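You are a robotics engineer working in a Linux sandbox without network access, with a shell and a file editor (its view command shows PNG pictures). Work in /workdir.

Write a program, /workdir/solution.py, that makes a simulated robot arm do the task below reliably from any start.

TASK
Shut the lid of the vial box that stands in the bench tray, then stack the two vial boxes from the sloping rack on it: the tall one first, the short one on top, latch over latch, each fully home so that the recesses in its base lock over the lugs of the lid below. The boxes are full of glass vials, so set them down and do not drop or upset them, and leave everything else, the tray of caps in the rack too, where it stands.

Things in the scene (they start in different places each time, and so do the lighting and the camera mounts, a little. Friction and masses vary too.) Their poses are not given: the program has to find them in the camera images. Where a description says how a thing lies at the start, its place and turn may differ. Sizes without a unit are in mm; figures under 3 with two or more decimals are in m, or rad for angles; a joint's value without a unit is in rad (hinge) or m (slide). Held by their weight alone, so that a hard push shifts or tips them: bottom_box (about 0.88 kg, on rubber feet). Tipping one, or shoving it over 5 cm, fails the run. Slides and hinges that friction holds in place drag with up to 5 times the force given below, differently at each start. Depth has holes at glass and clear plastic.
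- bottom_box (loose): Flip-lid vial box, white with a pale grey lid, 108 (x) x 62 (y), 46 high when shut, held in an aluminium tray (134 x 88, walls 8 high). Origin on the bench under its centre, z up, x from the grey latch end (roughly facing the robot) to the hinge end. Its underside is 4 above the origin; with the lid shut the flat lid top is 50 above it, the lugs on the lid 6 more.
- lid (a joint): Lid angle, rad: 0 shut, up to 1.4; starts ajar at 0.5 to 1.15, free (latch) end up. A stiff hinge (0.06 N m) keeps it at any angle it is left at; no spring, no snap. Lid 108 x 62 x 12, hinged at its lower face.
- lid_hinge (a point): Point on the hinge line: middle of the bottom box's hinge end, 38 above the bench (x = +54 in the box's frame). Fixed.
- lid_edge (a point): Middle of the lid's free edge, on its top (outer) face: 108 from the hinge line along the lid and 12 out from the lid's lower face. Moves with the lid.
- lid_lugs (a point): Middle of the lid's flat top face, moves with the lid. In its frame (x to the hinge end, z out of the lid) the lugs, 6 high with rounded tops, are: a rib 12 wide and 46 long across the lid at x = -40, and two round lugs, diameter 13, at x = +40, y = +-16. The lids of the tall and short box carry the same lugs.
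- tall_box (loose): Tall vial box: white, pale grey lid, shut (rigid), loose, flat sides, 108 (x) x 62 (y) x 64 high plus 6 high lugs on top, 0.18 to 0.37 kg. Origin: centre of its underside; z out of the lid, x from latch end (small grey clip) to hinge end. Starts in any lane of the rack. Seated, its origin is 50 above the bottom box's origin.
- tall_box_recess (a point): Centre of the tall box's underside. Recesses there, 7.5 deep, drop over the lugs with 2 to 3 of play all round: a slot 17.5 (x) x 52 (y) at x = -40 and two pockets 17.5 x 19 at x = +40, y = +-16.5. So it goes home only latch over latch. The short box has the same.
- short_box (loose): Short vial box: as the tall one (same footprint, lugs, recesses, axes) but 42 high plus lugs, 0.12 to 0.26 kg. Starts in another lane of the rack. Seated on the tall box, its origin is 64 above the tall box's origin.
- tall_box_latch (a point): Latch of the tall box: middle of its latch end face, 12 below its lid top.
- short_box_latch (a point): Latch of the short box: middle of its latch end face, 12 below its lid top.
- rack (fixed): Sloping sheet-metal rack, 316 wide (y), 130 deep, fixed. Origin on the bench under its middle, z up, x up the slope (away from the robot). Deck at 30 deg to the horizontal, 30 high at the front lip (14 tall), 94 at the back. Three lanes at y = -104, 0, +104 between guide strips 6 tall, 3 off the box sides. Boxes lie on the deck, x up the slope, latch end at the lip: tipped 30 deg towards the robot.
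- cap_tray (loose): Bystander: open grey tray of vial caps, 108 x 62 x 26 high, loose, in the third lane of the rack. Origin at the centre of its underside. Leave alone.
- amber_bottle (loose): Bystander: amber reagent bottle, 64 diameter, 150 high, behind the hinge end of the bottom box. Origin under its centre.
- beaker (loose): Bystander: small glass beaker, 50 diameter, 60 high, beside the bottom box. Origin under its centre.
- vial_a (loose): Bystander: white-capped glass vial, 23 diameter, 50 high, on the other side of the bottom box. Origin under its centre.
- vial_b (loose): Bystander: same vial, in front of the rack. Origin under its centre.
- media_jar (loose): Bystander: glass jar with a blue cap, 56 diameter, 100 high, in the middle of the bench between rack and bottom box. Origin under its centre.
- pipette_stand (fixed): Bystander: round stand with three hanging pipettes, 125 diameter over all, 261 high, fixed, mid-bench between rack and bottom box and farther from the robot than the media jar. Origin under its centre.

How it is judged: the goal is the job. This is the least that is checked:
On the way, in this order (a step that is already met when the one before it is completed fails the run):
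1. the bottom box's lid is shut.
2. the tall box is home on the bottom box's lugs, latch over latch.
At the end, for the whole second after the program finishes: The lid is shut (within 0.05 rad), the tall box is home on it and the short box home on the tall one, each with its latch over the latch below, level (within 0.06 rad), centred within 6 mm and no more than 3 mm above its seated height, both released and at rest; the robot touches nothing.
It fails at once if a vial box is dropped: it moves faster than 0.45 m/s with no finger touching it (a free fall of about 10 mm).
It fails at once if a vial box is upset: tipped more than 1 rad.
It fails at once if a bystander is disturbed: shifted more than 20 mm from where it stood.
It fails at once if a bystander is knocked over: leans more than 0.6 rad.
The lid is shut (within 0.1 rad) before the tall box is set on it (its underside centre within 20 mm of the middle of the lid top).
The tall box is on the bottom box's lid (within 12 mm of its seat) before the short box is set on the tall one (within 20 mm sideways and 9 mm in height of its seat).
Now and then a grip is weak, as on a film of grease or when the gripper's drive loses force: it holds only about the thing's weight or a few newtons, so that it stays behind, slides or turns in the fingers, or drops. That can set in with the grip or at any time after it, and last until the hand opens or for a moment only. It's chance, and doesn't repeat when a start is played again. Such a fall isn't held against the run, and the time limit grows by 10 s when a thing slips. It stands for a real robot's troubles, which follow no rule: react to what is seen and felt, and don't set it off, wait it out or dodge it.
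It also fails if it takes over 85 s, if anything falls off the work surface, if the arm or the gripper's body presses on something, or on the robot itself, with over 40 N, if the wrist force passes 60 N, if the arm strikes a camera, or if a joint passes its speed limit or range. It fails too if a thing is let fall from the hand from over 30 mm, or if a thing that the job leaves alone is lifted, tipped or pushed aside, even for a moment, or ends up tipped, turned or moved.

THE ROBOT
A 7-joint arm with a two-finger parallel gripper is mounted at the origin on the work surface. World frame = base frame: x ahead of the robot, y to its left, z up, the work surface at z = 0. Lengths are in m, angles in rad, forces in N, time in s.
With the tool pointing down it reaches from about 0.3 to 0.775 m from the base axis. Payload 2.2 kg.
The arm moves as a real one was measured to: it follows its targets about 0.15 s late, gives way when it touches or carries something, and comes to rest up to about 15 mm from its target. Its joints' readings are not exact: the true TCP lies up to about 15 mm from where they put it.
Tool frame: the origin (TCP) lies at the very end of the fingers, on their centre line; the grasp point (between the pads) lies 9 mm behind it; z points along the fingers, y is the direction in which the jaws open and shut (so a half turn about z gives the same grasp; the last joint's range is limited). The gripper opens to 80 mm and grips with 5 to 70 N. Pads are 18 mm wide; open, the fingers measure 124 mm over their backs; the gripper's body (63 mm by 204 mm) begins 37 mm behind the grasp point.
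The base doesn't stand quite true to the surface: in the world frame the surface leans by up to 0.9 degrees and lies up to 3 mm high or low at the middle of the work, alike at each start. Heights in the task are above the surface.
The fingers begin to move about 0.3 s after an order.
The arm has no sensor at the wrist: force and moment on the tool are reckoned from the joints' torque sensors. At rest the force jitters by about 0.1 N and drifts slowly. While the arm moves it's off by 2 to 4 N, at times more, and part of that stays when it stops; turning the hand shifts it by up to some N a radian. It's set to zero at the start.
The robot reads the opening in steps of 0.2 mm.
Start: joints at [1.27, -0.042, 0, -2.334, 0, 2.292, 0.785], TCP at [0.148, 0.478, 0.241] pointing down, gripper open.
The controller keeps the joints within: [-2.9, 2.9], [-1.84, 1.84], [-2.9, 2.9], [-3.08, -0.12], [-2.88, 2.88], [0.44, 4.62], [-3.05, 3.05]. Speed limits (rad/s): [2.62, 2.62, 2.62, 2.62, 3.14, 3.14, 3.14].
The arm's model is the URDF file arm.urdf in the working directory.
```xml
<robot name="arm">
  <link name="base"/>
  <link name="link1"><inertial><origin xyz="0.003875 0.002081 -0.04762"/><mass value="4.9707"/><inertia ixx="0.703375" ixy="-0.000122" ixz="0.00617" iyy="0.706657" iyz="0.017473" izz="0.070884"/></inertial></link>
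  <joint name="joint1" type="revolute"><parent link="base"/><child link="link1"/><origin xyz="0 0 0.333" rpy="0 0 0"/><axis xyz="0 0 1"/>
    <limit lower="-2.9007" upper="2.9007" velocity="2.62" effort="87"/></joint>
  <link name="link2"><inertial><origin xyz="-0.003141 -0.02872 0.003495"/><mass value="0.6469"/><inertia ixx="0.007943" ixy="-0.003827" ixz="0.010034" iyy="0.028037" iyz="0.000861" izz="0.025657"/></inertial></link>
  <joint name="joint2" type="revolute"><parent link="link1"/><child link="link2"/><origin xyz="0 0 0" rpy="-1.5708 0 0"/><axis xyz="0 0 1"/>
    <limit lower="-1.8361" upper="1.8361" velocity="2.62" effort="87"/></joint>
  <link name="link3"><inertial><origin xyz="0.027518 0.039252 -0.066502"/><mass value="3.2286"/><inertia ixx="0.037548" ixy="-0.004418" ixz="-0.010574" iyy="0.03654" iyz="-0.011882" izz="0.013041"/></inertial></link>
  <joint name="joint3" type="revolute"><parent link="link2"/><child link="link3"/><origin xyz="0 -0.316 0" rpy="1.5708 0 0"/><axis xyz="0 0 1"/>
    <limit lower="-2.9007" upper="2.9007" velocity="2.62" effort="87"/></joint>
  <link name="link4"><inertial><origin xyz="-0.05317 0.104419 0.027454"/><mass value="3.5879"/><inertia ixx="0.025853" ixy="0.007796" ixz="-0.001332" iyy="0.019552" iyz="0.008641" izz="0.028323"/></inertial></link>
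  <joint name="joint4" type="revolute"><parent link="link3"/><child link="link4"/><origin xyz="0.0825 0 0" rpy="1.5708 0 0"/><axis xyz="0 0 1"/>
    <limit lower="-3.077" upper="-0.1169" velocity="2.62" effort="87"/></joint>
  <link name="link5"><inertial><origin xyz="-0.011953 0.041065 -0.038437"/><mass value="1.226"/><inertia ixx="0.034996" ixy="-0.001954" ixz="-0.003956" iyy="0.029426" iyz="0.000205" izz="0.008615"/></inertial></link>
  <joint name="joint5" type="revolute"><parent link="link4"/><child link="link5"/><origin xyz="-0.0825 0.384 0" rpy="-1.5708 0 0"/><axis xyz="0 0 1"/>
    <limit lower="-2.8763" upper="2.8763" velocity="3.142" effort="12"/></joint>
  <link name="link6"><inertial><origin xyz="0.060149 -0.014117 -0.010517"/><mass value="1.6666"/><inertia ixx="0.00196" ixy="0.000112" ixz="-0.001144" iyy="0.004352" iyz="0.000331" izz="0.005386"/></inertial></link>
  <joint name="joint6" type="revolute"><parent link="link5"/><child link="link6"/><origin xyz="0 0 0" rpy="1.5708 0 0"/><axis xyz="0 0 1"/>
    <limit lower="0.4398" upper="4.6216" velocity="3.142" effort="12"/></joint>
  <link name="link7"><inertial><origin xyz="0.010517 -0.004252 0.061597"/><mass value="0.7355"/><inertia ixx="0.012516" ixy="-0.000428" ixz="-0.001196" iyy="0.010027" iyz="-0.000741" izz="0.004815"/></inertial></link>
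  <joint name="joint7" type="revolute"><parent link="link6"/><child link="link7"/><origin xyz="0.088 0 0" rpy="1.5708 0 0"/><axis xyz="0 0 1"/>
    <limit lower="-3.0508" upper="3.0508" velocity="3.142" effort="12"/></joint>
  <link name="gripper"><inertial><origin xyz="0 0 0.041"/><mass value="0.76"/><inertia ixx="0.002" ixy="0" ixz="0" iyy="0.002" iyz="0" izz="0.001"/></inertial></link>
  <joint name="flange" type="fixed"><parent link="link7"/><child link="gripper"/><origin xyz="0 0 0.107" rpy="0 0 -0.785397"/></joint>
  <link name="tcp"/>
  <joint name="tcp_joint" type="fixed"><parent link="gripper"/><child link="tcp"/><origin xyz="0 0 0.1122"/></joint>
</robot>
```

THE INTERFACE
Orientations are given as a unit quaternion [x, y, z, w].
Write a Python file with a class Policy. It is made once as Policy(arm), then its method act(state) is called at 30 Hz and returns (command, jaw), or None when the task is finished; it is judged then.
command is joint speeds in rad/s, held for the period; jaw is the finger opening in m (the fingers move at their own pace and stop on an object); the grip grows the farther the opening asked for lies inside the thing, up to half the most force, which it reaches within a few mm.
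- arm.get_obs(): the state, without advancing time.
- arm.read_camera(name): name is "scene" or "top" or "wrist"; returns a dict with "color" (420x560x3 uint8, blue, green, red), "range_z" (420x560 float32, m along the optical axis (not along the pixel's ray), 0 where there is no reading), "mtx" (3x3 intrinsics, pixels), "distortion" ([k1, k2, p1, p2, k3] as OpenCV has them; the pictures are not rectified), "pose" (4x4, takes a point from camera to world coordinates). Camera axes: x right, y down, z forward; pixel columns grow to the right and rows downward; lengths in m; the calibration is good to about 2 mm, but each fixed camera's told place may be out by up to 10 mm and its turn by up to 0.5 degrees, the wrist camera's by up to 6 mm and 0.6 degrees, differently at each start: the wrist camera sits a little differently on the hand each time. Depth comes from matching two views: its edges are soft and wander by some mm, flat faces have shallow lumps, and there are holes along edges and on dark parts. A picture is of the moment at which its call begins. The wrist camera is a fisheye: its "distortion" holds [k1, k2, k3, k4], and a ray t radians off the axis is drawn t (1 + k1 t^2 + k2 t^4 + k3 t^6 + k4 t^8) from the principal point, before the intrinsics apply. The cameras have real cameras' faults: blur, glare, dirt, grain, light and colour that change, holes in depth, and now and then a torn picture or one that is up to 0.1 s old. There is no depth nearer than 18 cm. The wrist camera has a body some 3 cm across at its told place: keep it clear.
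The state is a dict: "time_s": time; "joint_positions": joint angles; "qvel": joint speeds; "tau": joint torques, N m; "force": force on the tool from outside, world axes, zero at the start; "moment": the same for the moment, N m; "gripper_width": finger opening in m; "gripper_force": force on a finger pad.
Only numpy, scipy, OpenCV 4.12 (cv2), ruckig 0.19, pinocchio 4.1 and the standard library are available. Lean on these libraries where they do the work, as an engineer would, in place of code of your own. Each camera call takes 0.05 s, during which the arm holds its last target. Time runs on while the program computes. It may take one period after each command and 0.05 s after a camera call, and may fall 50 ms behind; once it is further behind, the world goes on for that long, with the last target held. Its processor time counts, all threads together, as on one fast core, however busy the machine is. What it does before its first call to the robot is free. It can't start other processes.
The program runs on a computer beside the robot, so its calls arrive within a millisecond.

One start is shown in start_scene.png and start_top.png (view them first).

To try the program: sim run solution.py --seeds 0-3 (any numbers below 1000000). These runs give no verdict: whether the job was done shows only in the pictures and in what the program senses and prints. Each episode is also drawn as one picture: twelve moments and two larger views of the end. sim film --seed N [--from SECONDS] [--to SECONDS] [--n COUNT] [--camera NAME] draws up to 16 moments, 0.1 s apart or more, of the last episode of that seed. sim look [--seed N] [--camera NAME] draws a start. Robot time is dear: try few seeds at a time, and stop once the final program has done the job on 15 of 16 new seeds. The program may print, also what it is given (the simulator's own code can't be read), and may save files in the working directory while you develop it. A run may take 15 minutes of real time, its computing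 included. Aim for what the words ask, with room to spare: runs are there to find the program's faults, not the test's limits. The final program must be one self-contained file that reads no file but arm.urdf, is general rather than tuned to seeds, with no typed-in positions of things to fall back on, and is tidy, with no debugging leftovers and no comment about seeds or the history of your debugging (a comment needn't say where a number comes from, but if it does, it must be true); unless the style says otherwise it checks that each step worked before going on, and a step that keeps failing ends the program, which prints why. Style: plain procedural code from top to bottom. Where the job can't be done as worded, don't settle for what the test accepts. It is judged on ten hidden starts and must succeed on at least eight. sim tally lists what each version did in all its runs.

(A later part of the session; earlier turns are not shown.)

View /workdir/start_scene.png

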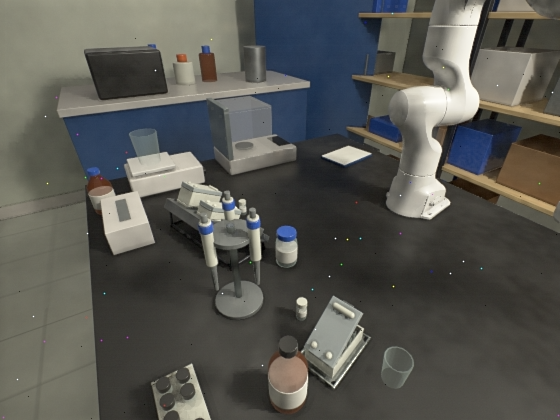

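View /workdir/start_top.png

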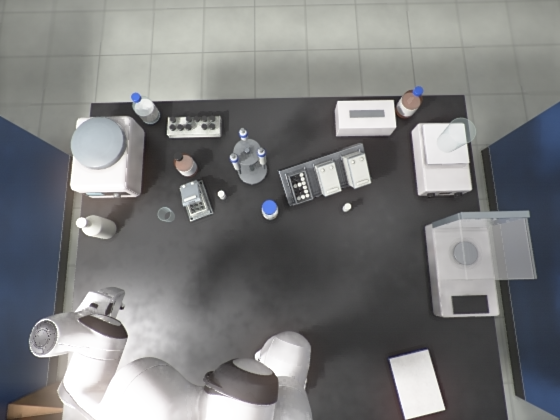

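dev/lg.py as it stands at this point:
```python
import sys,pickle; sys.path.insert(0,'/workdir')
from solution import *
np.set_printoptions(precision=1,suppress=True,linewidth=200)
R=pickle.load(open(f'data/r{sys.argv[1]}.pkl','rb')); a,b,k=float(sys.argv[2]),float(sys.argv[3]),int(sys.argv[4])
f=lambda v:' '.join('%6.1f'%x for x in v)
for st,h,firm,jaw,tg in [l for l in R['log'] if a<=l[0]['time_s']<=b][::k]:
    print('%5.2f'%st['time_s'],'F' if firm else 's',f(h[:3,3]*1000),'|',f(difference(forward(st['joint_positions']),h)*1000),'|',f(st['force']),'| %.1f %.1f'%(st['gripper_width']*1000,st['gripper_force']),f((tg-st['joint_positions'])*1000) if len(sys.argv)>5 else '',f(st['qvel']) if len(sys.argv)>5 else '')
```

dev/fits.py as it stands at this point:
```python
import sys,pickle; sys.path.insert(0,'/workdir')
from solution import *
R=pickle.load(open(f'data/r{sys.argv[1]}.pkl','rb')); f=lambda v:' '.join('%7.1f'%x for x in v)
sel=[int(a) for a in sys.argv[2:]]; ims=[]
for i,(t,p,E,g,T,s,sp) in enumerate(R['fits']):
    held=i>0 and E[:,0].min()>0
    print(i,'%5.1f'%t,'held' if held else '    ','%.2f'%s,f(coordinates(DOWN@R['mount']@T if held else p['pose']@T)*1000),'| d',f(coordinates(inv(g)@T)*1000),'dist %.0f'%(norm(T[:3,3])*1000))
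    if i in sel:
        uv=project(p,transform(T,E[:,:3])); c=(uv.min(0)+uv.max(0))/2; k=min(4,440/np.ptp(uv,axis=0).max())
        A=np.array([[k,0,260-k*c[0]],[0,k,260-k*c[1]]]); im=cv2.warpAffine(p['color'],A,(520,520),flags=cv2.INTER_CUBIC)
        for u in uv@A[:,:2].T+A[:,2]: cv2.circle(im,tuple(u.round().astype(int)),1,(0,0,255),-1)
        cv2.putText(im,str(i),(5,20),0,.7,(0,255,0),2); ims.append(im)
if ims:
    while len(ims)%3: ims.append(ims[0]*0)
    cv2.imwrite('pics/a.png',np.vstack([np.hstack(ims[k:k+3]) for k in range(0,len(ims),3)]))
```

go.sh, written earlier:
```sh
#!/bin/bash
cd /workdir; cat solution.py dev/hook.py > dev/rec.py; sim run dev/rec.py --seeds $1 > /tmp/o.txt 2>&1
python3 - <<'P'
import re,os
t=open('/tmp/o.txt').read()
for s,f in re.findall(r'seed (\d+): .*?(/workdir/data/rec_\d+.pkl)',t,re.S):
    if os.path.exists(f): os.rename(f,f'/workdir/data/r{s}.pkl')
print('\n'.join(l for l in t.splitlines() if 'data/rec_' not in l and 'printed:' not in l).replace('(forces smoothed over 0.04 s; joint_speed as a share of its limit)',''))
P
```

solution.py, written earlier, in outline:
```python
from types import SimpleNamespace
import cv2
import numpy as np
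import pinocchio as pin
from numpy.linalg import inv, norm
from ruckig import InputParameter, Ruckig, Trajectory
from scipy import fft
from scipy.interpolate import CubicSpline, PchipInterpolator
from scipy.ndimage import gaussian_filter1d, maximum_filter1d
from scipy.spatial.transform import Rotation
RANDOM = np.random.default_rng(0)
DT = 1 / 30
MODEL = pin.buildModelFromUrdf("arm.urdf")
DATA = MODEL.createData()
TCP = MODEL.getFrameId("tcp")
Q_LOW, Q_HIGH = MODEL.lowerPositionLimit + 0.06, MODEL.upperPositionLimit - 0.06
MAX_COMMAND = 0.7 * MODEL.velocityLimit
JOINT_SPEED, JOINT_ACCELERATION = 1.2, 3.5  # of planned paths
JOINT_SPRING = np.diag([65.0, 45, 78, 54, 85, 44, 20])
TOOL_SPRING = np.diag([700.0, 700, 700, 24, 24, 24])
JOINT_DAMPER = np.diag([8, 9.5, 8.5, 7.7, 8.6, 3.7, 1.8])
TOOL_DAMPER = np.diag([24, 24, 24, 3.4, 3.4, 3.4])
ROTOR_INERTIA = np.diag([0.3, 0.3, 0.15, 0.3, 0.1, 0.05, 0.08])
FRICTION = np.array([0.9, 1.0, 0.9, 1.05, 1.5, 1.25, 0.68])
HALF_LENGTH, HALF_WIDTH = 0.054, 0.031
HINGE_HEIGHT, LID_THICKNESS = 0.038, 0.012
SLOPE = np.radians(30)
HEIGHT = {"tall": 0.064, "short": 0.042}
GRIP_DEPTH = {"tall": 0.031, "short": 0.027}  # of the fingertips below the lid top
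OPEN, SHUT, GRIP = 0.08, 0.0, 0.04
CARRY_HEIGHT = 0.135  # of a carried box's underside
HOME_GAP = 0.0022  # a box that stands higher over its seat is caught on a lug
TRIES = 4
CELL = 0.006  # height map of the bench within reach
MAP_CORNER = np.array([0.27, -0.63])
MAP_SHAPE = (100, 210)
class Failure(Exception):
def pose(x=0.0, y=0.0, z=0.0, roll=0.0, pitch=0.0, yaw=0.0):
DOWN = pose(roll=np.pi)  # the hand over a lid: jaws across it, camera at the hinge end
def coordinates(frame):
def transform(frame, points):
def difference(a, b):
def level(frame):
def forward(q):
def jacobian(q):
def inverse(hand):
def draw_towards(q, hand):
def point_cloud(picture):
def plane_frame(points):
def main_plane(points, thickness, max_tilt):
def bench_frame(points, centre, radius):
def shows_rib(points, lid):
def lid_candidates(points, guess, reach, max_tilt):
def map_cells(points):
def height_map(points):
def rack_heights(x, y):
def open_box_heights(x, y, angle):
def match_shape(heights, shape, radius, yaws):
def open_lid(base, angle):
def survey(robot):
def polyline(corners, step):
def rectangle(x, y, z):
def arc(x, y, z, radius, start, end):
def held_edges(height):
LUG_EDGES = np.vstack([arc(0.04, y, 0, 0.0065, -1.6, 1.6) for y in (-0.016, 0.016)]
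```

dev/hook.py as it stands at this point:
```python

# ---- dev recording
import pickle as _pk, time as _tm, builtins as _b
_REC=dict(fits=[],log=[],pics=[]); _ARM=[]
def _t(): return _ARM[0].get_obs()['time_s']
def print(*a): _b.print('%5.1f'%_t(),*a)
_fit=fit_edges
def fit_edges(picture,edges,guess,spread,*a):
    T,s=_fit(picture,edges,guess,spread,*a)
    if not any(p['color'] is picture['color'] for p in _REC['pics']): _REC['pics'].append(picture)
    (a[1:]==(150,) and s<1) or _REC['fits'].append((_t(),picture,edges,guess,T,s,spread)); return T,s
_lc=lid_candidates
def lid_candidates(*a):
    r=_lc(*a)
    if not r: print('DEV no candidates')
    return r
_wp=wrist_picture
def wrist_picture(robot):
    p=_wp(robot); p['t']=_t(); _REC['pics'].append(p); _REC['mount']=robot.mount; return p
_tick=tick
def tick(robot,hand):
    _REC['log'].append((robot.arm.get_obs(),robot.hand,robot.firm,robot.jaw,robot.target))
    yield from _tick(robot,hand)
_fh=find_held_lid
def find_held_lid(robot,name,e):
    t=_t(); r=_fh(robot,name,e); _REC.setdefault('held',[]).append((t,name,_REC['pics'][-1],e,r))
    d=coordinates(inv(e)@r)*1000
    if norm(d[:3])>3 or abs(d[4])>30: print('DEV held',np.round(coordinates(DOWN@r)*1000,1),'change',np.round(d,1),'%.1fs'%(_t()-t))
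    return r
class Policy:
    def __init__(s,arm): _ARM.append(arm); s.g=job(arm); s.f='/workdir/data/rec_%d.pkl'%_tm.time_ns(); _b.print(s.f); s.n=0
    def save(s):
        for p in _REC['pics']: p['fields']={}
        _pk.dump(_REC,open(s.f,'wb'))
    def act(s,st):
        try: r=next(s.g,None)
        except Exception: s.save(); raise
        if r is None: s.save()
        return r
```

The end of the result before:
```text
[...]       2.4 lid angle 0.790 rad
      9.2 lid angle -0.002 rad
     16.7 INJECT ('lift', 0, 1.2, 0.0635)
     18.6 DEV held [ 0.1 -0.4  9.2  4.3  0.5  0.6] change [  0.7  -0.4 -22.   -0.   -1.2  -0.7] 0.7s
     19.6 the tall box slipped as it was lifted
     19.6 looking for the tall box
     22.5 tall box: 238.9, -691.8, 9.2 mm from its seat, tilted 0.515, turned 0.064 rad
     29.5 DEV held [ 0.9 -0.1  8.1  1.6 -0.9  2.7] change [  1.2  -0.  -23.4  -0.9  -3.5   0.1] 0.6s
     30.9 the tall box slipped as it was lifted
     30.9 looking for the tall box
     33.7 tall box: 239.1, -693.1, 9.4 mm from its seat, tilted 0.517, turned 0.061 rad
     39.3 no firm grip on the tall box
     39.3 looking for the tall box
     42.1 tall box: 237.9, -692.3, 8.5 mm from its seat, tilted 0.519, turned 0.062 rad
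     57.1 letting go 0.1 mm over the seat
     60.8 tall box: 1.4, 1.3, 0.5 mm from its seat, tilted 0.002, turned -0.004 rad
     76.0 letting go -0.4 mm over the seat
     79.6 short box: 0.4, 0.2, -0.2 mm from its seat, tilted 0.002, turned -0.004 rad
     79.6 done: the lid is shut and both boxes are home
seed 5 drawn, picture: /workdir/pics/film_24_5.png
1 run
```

```bash
cd /workdir; sim film --seed 5 --from 26.5 --to 41.5 --n 16 --camera wrist; ls -la data/r5.pkl; sim tally
```

```text
picture: /workdir/pics/part_0_5.png
-rw-r--r-- 1 agent agent 67108864 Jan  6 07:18 data/r5.pkl
version 1, dev/cap0.py: 2 runs, on seeds 0-1; peak wrist force 0 N, highest fall 0 mm, largest shift of a thing to be left alone 0 mm
version 2, dev/cap0.py: 10 runs, on seeds 2-11; peak wrist force 0 N, highest fall 0 mm, largest shift of a thing to be left alone 0 mm
version 3, dev/ex1.py: 1 runs, on seeds 1; peak wrist force 4 N, highest fall 0 mm, largest shift of a thing to be left alone 0 mm
version 4, dev/rec.py: 1 runs, on seeds 1; peak wrist force 31 N, highest fall 0 mm, largest shift of a thing to be left alone 0 mm
version 5, dev/rec.py: 1 runs, on seeds 1; peak wrist force 14 N, highest fall 0 mm, largest shift of a thing to be left alone 0 mm
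version 6, dev/rec.py: 4 runs, on seeds 0-3; peak wrist force 20 N, highest fall 0 mm, largest shift of a thing to be left alone 0 mm
version 7, dev/rec.py: 4 runs, on seeds 4,8,10-11; peak wrist force 16 N, highest fall 0 mm, largest shift of a thing to be left alone 0 mm
version 8, dev/rec.py: 1 runs, on seeds 5; peak wrist force 25 N, highest fall 0 mm, largest shift of a thing to be left alone 0 mm
The program as it stands hasn't run.
```

View /workdir/pics/part_0_5.png

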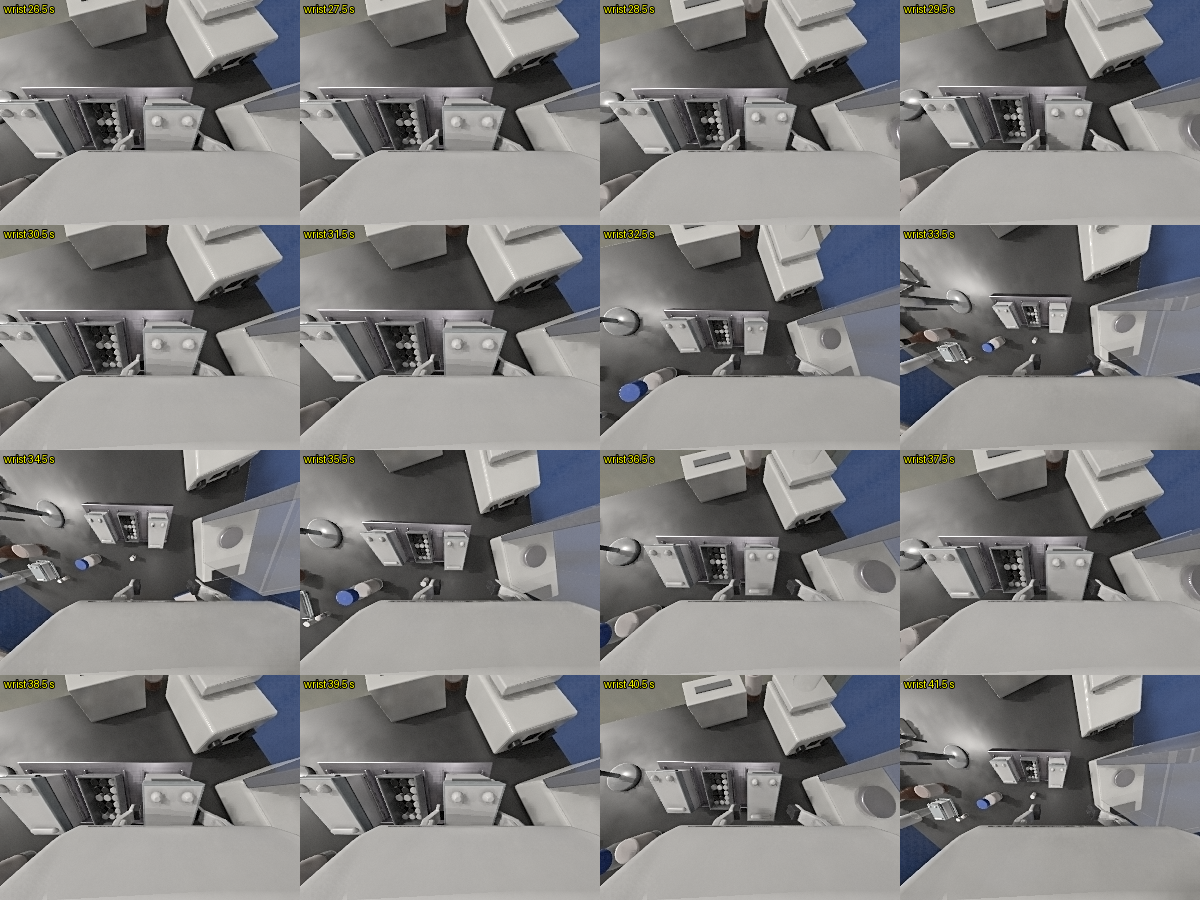

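```bash
cd /workdir; python3 - <<'E'
s=open('solution.py').read()
s=s.replace("TRIES = 4","TRIES = 6")
open('solution.py','w').write(s)
h=open('dev/hook.py').read()
h=h.replace("for p in _REC['pics']: p['fields']={}","""used={id(f[1]) for f in _REC['fits']}
        for p in _REC['pics']: p['fields']={}; p['range_z']=None if id(p) in used else p['range_z'].astype(np.float16)""")
open('dev/hook.py','w').write(h)
E
dev/go.sh 6 "{1:('carry',0.0,0.7,0.0618),2:('carry',1.8,9,0.062)}"; dev/go.sh 7 "{1:('carry',1.0,9,0.063),3:('carry',2.2,0.12,0.063)}"
```

```text
seed 6: ran (50.69 s, 3.61 s of it while the program computed)
  peaks : {'wrist_N': 12.1, 'joint_speed': 0.58}
      3.6 lid angle 0.702 rad
     10.3 lid angle -0.005 rad
     18.3 INJECT ('carry', 0.0, 0.7, 0.0618)
     25.8 letting go 0.2 mm over the seat
     29.4 tall box: 0.4, -1.7, 0.3 mm from its seat, tilted 0.008, turned 0.000 rad
     39.9 INJECT ('carry', 1.8, 9, 0.062)
     45.9 letting go -0.5 mm over the seat
     49.4 short box: -0.8, -0.6, -0.1 mm from its seat, tilted 0.002, turned -0.004 rad
     49.4 done: the lid is shut and both boxes are home
seed 6 drawn, picture: /workdir/pics/film_25_6.png
1 run
seed 7: ran (31.61 s, 2.02 s of it while the program computed)
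  peaks : {'wrist_N': 12.87, 'joint_speed': 0.43}
      2.8 lid angle 0.674 rad
      9.4 lid angle -0.004 rad
     18.1 INJECT ('carry', 1.0, 9, 0.063)
     20.8 DEV held [ -16.1    0.6   27.4   -5.1 -547.9    0.7] change [ -14.9    0.6   -3.2   -9.3 -547.5    1.7] 0.6s
     25.1 DEV held [-1.070e+01 -2.000e-01  2.290e+01 -7.300e+00 -5.576e+02 -1.500e+00] change [ 2.2 -0.7 -6.6 -3.3 -9.7 -1.9] 0.6s
     25.1 letting go -16.1 mm over the seat
     28.6 DEV no candidates
     28.7 DEV no candidates
     28.7 DEV no candidates
     28.7 looking for the tall box
     30.3 stopped: the tall box is lost, or does not lie lid up
seed 7 drawn, picture: /workdir/pics/film_26_7.png
1 run
```

```bash
cd /workdir; sim film --seed 7 --from 18 --to 29 --n 16 --camera scene; python3 dev/lg.py 7 17.5 27 6; sim tally | tail -3
```

View /workdir/pics/film_26_7.png

```text
picture: /workdir/pics/part_1_7.png
17.50 F  500.0  -28.6  131.3 |    1.7   -1.3   -8.8   -8.6  -36.9   -5.7 |   -2.1   -3.1   -6.1 | 61.7 35.0  
17.70 F  497.2  -28.2  153.6 |    4.5   -0.8   -2.5   -4.3  -38.8    4.7 |   -0.6   -3.0   -4.0 | 61.7 35.0  
17.90 F  492.0  -27.5  164.4 |   -0.7    0.5    0.5   -1.8  -35.3    6.3 |   -1.0   -1.0   -2.8 | 61.7 35.0  
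18.10 F  468.6  -26.2  167.1 |   12.3   -2.0   -1.2   -8.3  -57.6   -2.0 |    2.6   -2.7   -3.9 | 61.7 35.0  
18.30 F  446.1  -23.9  168.4 |    3.7   -1.3   -1.2   -4.1  -14.2   -5.1 |   -0.7   -2.8   -3.8 | 61.7 35.0  
18.50 F  445.3  -11.9  168.4 |   -1.8   -8.1    1.4   -0.6    6.0  -15.6 |   -0.3   -3.9   -0.6 | 63.0 0.0  
18.70 F  445.9   40.1  168.4 |   -1.9  -23.9    1.0    2.7    4.5  -42.0 |    0.7   -5.4    0.2 | 63.0 0.0  
18.90 F  447.6  116.2  168.4 |   -3.8  -22.8   -0.1    2.3    6.8  -42.3 |   -0.9   -3.2   -0.1 | 63.0 0.0  
19.10 F  450.2  168.8  168.4 |   -1.0  -11.3   -0.5    1.0    2.6  -13.4 |    0.8   -2.2   -0.5 | 63.0 0.0  
19.30 F  464.6  183.8  157.4 |   -9.1   -3.5   10.0    1.0   -6.6    0.7 |   -1.6   -1.3    2.4 | 63.0 0.0  
19.50 F  497.6  190.4  128.7 |  -11.2   -2.8    8.9   -1.3    0.3   -6.7 |   -1.1   -1.3   -0.7 | 63.0 0.0  
19.70 F  508.5  190.9  119.2 |    2.9    0.5   -3.0   -1.5   -0.6   -4.1 |    0.5   -1.6   -0.4 | 63.0 0.0  
19.90 F  508.7  190.9  119.0 |    2.4    1.4    1.8    2.0   -6.4    0.1 |   -0.4   -1.6    0.1 | 63.0 0.0  
20.10 F  508.7  190.9  119.0 |    0.6    0.2    0.3    0.3   -2.7   -0.6 |    0.5   -1.1    0.7 | 63.0 0.0  
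20.94 F  508.6  190.9  118.6 |    0.3    0.1    0.6    2.7  -10.5   -0.0 |    0.9   -1.4    0.6 | 63.0 0.0  
21.14 F  508.4  190.8  115.9 |   -1.4   -0.9    2.0    8.2  -30.3    0.6 |   -0.2   -2.5    1.3 | 63.0 0.0  
21.34 F  508.2  190.7  112.5 |   -0.1    0.1    1.3    8.3  -25.6    1.0 |   -0.2   -1.7    0.4 | 63.0 0.0  
21.54 F  507.9  190.6  109.1 |   -0.1    0.8    0.3    7.2  -24.9    1.2 |   -0.1   -1.1    0.7 | 63.0 0.0  
21.74 F  507.6  190.5  105.7 |    0.1   -0.2    1.4    7.1  -25.8   -0.3 |    0.3   -1.6    1.1 | 63.0 0.0  
21.94 F  507.4  190.4  102.3 |   -0.2    0.1    1.1    6.5  -26.4    0.8 |    0.8   -1.7    0.7 | 63.0 0.0  
22.14 F  507.1  190.3   98.9 |    0.1   -0.6    1.0    5.8  -26.0    0.8 |   -0.1   -2.0   -0.0 | 63.0 0.0  
22.34 F  506.9  190.2   96.2 |   -0.2    0.6    0.6    3.3  -13.3    1.3 |    0.2   -2.3    1.0 | 63.0 0.0  
22.54 F  506.8  190.2   95.8 |    0.5    0.4    0.7   -1.1    2.1    0.4 |    0.5   -1.6    0.3 | 63.0 0.0  
22.74 F  506.8  190.2   95.7 |    0.3    0.4    0.7   -1.2    2.5    0.5 |    0.8   -0.9   -0.0 | 63.0 0.0  
22.94 F  506.9  190.1   93.0 |   -1.5   -0.2    2.0   -2.4    6.0    0.5 |    0.4   -1.8    0.6 | 63.0 0.0  
23.14 F  507.0  190.1   90.2 |   -0.7    0.1    1.4   -0.7    1.6    0.2 |    0.1   -1.2    0.7 | 63.0 0.0  
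23.34 F  507.1  190.1   87.4 |   -0.4    0.3    0.7    0.0    0.1    0.0 |    0.6   -1.8   -0.4 | 63.0 0.0  
23.54 F  507.1  190.1   84.6 |   -0.3    0.4    1.2    0.5   -0.9   -0.2 |   -0.5   -1.3   -0.8 | 63.0 0.0  
23.74 s  507.1  190.1   83.7 |   -0.5   -0.0    0.1   -0.2    0.4   -0.9 |    1.4   -1.5   -0.4 | 63.0 0.0  
23.94 s  507.3  190.1   77.5 |   -1.0   -0.1    4.1   -0.7    2.0   -1.0 |    0.4   -1.5   -0.6 | 63.0 0.0  
24.14 s  507.4  190.0   72.9 |   -1.2    0.1    0.8   -0.3    2.4   -1.3 |    0.3   -1.4   -0.2 | 63.0 0.0  
24.34 s  507.4  190.0   72.9 |   -0.4    0.3    0.6    0.3    0.8   -1.5 |    0.1   -0.8    0.5 | 63.0 0.0  
25.16 s  507.3  190.1   73.0 |   -0.3    0.2    0.4    0.2    0.7   -1.2 |    0.1   -1.2    0.4 | 63.0 0.0  
25.36 F  507.1  190.3   73.4 |    0.0   -0.1   -0.0   -0.0    0.0   -0.1 |    0.2   -1.1    0.7 | 63.0 0.0  
25.56 F  507.1  190.3   73.4 |    0.1   -0.2    0.0   -0.0   -0.0   -0.4 |   -0.0   -1.0    1.4 | 63.0 0.0  
25.76 F  507.1  190.3   73.4 |    0.1   -0.2   -0.0   -0.0    0.0   -0.4 |    0.1   -1.3    1.2 | 75.5 0.0  
25.96 F  507.0  190.4   74.7 |    0.3   -0.2   -1.3   -2.0    9.1   -0.6 |   -0.3   -1.4    0.6 | 80.0 0.0  
26.16 F  506.9  190.5   85.7 |    3.1    2.0   -6.1   -6.6   45.6   -0.2 |   -0.4   -0.7   -3.1 | 80.0 0.0  
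26.36 F  506.7  190.6  103.5 |    3.0    2.3   -2.1   -7.4   45.5    3.5 |    1.2   -0.6    0.0 | 80.0 0.0  
26.56 F  506.4  190.8  121.6 |   -1.6   -0.3   -5.1   -8.4   45.8    1.7 |    0.9   -1.4   -1.6 | 80.0 0.0  
26.76 F  506.3  190.9  136.1 |   -1.3   -1.1   -4.9   -5.8   26.0   -0.5 |   -0.6   -1.9   -1.2 | 80.0 0.0  
26.96 F  506.2  190.9  139.6 |   -0.4   -0.5   -0.4    1.9   -2.3   -0.4 |   -0.7   -2.5   -0.7 | 80.0 0.0  
version 9, dev/rec.py: 1 runs, on seeds 6; peak wrist force 12 N, highest fall 0 mm, largest shift of a thing to be left alone 0 mm
version 10, dev/rec.py: 1 runs, on seeds 7; peak wrist force 13 N, highest fall 21 mm, largest shift of a thing to be left alone 13 mm
The program as it stands hasn't run.
```

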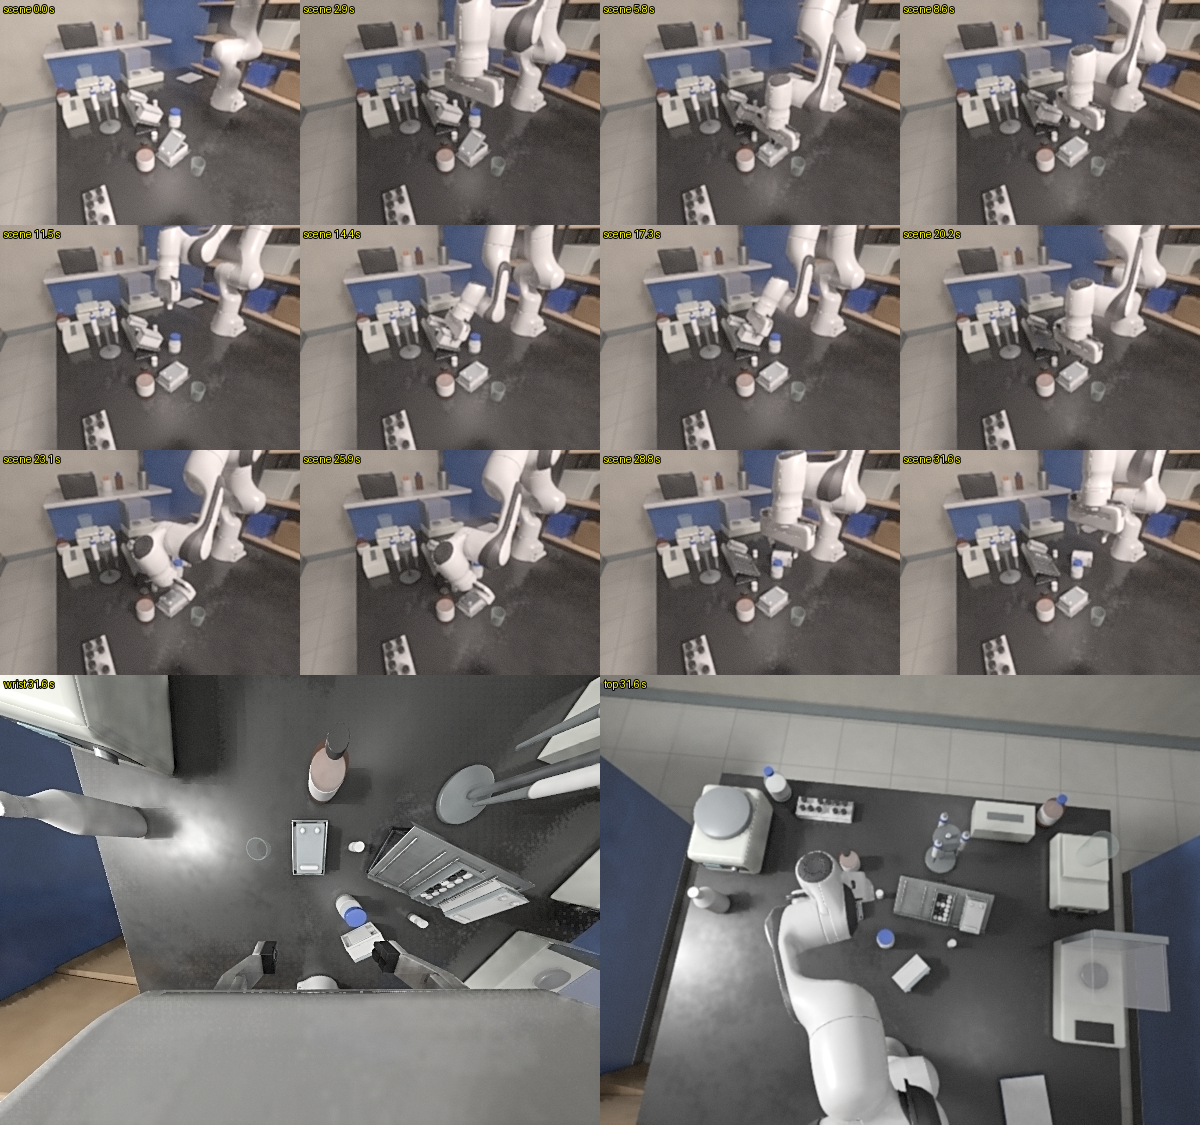

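```bash
cd /workdir; python3 dev/fits.py 7 | grep held | awk '{print $2,$4}' | tr '\n' ';'; echo; python3 dev/lg.py 6 18 19.6 5;  python3 dev/lg.py 6 39.8 41 9; python3 dev/fits.py 6 | grep held; python3 - <<'E'
import pickle
from solution import *
R=pickle.load(open('data/r7.pkl','rb'))
import solution as S
for t,n,p,e,r in R['held']:
    sc=[]; f=S.fit_edges
    def g(*a): x=f(*a); sc.append(x[1]); return x
    S.fit_edges=g; S.wrist_picture=lambda r:p
    find_held_lid(SimpleNamespace(mount=R['mount']),n,R['held'][0][4]); S.fit_edges=f
    print(t,np.round(sc,2))
E
```

```text
15.9 1.49;17.1 1.48;20.3 0.54;20.4 0.55;24.6 0.85;24.7 0.85;
18.02 F  599.5  144.1  107.2 |   -2.1   -0.5   -1.2   -0.4    5.0   -1.6 |    0.0   -4.0   -2.8 | 61.7 35.0  
18.19 F  599.5  144.1  107.2 |   -1.1   -0.1   -0.4    0.4    3.1   -1.4 |    0.1   -3.5   -2.1 | 61.7 35.0  
18.48 F  599.5  144.1  108.3 |   -0.8    0.1   -1.2   -0.8   -0.7   -1.0 |   -0.7   -4.3   -2.0 | 61.7 35.0  
18.64 F  599.6  144.1  118.4 |    3.9   -0.9   -4.2  -10.1  -32.6   -1.7 |   -0.2   -3.7   -3.9 | 61.7 35.0  
18.81 F  598.0  144.8  139.0 |    4.7   -4.0   -9.0  -24.3  -45.4   -5.0 |    0.8   -5.0   -4.3 | 61.7 35.0  
18.98 F  595.2  146.0  158.7 |    2.2   -1.9   -4.3  -15.4  -35.1    0.9 |    0.7   -4.7   -2.0 | 61.9 7.9  
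19.14 F  587.9  150.2  165.0 |    3.5   -2.9    4.7  -16.2  -42.1    6.1 |    1.5   -4.1   -2.3 | 61.9 7.9  
19.31 F  569.5  161.4  166.8 |   10.8   -7.4    3.1  -25.2  -55.7    3.7 |    3.6   -4.8   -2.1 | 61.9 7.9  
19.48 F  552.0  169.7  168.2 |    6.7   -1.5   -0.5   -8.7  -17.4   -0.2 |    1.0   -4.4   -3.7 | 61.7 35.0  
39.81 F  520.9  120.6  161.8 |    6.3   22.5   -1.0   -2.9   -4.3  -16.5 |    0.9   -2.0   -1.7 | 61.7 35.0  
40.11 F  488.5   11.2  166.3 |    5.2   25.7   -1.6   -2.9    4.0  -15.2 |    1.1   -2.2   -1.2 | 61.7 35.0  
40.41 F  462.0 -103.9  170.2 |    4.4   26.4   -1.7    2.9   11.1  -13.1 |    0.8   -2.2   -0.4 | 61.7 35.0  
40.71 F  442.5 -206.3  173.0 |    2.0   21.5   -0.9    5.9   10.8   -9.9 |    1.4   -2.3   -2.2 | 62.1 1.1  
5  17.1 held 1.26    -0.2    -0.2    31.2     2.0     6.8     2.2 | d    -0.2    -0.2     0.2     2.0     6.8     2.2 dist 98
6  18.3 held 1.27    -0.2    -0.2    30.9     2.5     2.0    -0.2 | d    -0.0     0.0    -0.3     0.5    -4.8    -2.4 dist 98
7  22.5 held 1.16    -0.2    -0.1    30.9     7.8     0.0    -0.9 | d     0.1     0.1    -0.0     5.3    -1.9    -0.6 dist 98
8  22.6 held 1.18    -0.2    -0.1    30.9     8.1    -0.1    -0.4 | d     0.0     0.1    -0.0     5.7    -2.0    -0.2 dist 98
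9  22.8 held 1.17    -0.2    -0.1    30.8     4.5    -0.6    -0.1 | d    -0.2    -0.1     1.8     4.5    -0.6    -0.1 dist 98
14  36.3 held 1.12    -0.3    -0.3    27.1     0.2    -5.3    -0.3 | d    -0.3    -0.3     0.1     0.2    -5.3    -0.3 dist 100
15  36.5 held 1.12    -0.3    -0.3    27.1     0.5    -5.5    -0.2 | d    -0.3    -0.3     0.1     0.5    -5.5    -0.2 dist 100
16  36.6 held 1.12    -0.3    -0.3    27.0    -0.2    -6.3     0.1 | d    -0.3    -0.3     2.0    -0.2    -6.3     0.1 dist 100
17  36.6 held 1.12    -0.4    -0.3    27.0    -0.0    -7.0    -0.2 | d    -0.4    -0.3    14.0    -0.0    -7.0    -0.2 dist 101
18  36.6 held 1.00    -1.1    -0.3    31.1    -1.4   121.7    -1.6 | d    -3.8    -0.3     5.8    -1.2     1.7    -1.6 dist 99
19  36.7 held 1.00    -1.2    -0.3    30.9    -6.5   119.4    -3.3 | d    -3.8    -0.3    17.6    -6.1    -0.6    -3.2 dist 99
20  38.1 held 1.24    -0.1    -0.3    27.2     2.6    -6.1    -0.4 | d     0.2    -0.0     0.1     2.4    -0.8    -0.2 dist 100
21  42.2 held 1.12    -0.1    -0.3    27.3     3.8    -4.1     0.3 | d    -0.0     0.0     0.1     1.3     2.0     0.7 dist 100
22  42.3 held 1.16    -0.1    -0.2    27.2     4.3    -5.8    -0.4 | d    -0.0     0.1    -0.0     1.8     0.3     0.0 dist 100
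23  42.5 held 1.16    -0.2    -0.2    27.1     1.5    -6.8     0.3 | d    -0.2    -0.2     2.1     1.5    -6.8     0.3 dist 100
24  42.5 held 1.16    -0.2    -0.2    27.1     1.9    -6.0    -0.2 | d    -0.2    -0.2    14.1     1.9    -6.0    -0.2 dist 100
25  42.5 held 1.07    -0.2    -0.4    32.6     0.7   126.8     2.3 | d    -3.1    -0.4     7.4     0.4     6.8     2.3 dist 97
26  45.4 held 1.18     0.4    -0.3    30.1     9.0   -23.1    -2.3 | d     0.5    -0.0     2.9     4.6   -17.3    -1.8 dist 98
27  45.5 held 1.18     0.4    -0.4    30.1     9.7   -23.1    -1.2 | d     0.5    -0.1     3.0     5.4   -17.4    -0.7 dist 98
28  45.7 held 1.17     0.3    -0.3    29.8     5.0   -27.3    -1.2 | d     2.7    -0.3     4.6     4.9    92.7    -1.2 dist 98
29  45.7 held 1.17     0.3    -0.3    29.9     5.7   -26.3    -1.1 | d     0.3    -0.3     4.9     5.7   -26.3    -1.1 dist 98
30  45.7 held 1.03     0.0    -0.5    36.2     2.1   122.8     0.1 | d    -3.2    -0.5    11.0     2.0     2.8     0.1 dist 95
15.7917 [1.49]
16.9583 [1.48]
20.1333 [0.58 0.58 0.94 0.62 0.68 0.6  0.67 0.56 0.58 0.58 0.58 0.58 0.61 0.84
 0.72 0.71 0.72 0.73 0.55 0.66 0.64 0.66]
24.475 [0.53 0.53 0.71 0.64 0.59 0.71 0.61 0.6  0.57 0.59 0.53 0.55 0.65 0.75
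 0.74 0.78 0.69 0.66 0.69 0.66 0.72 0.69]
```

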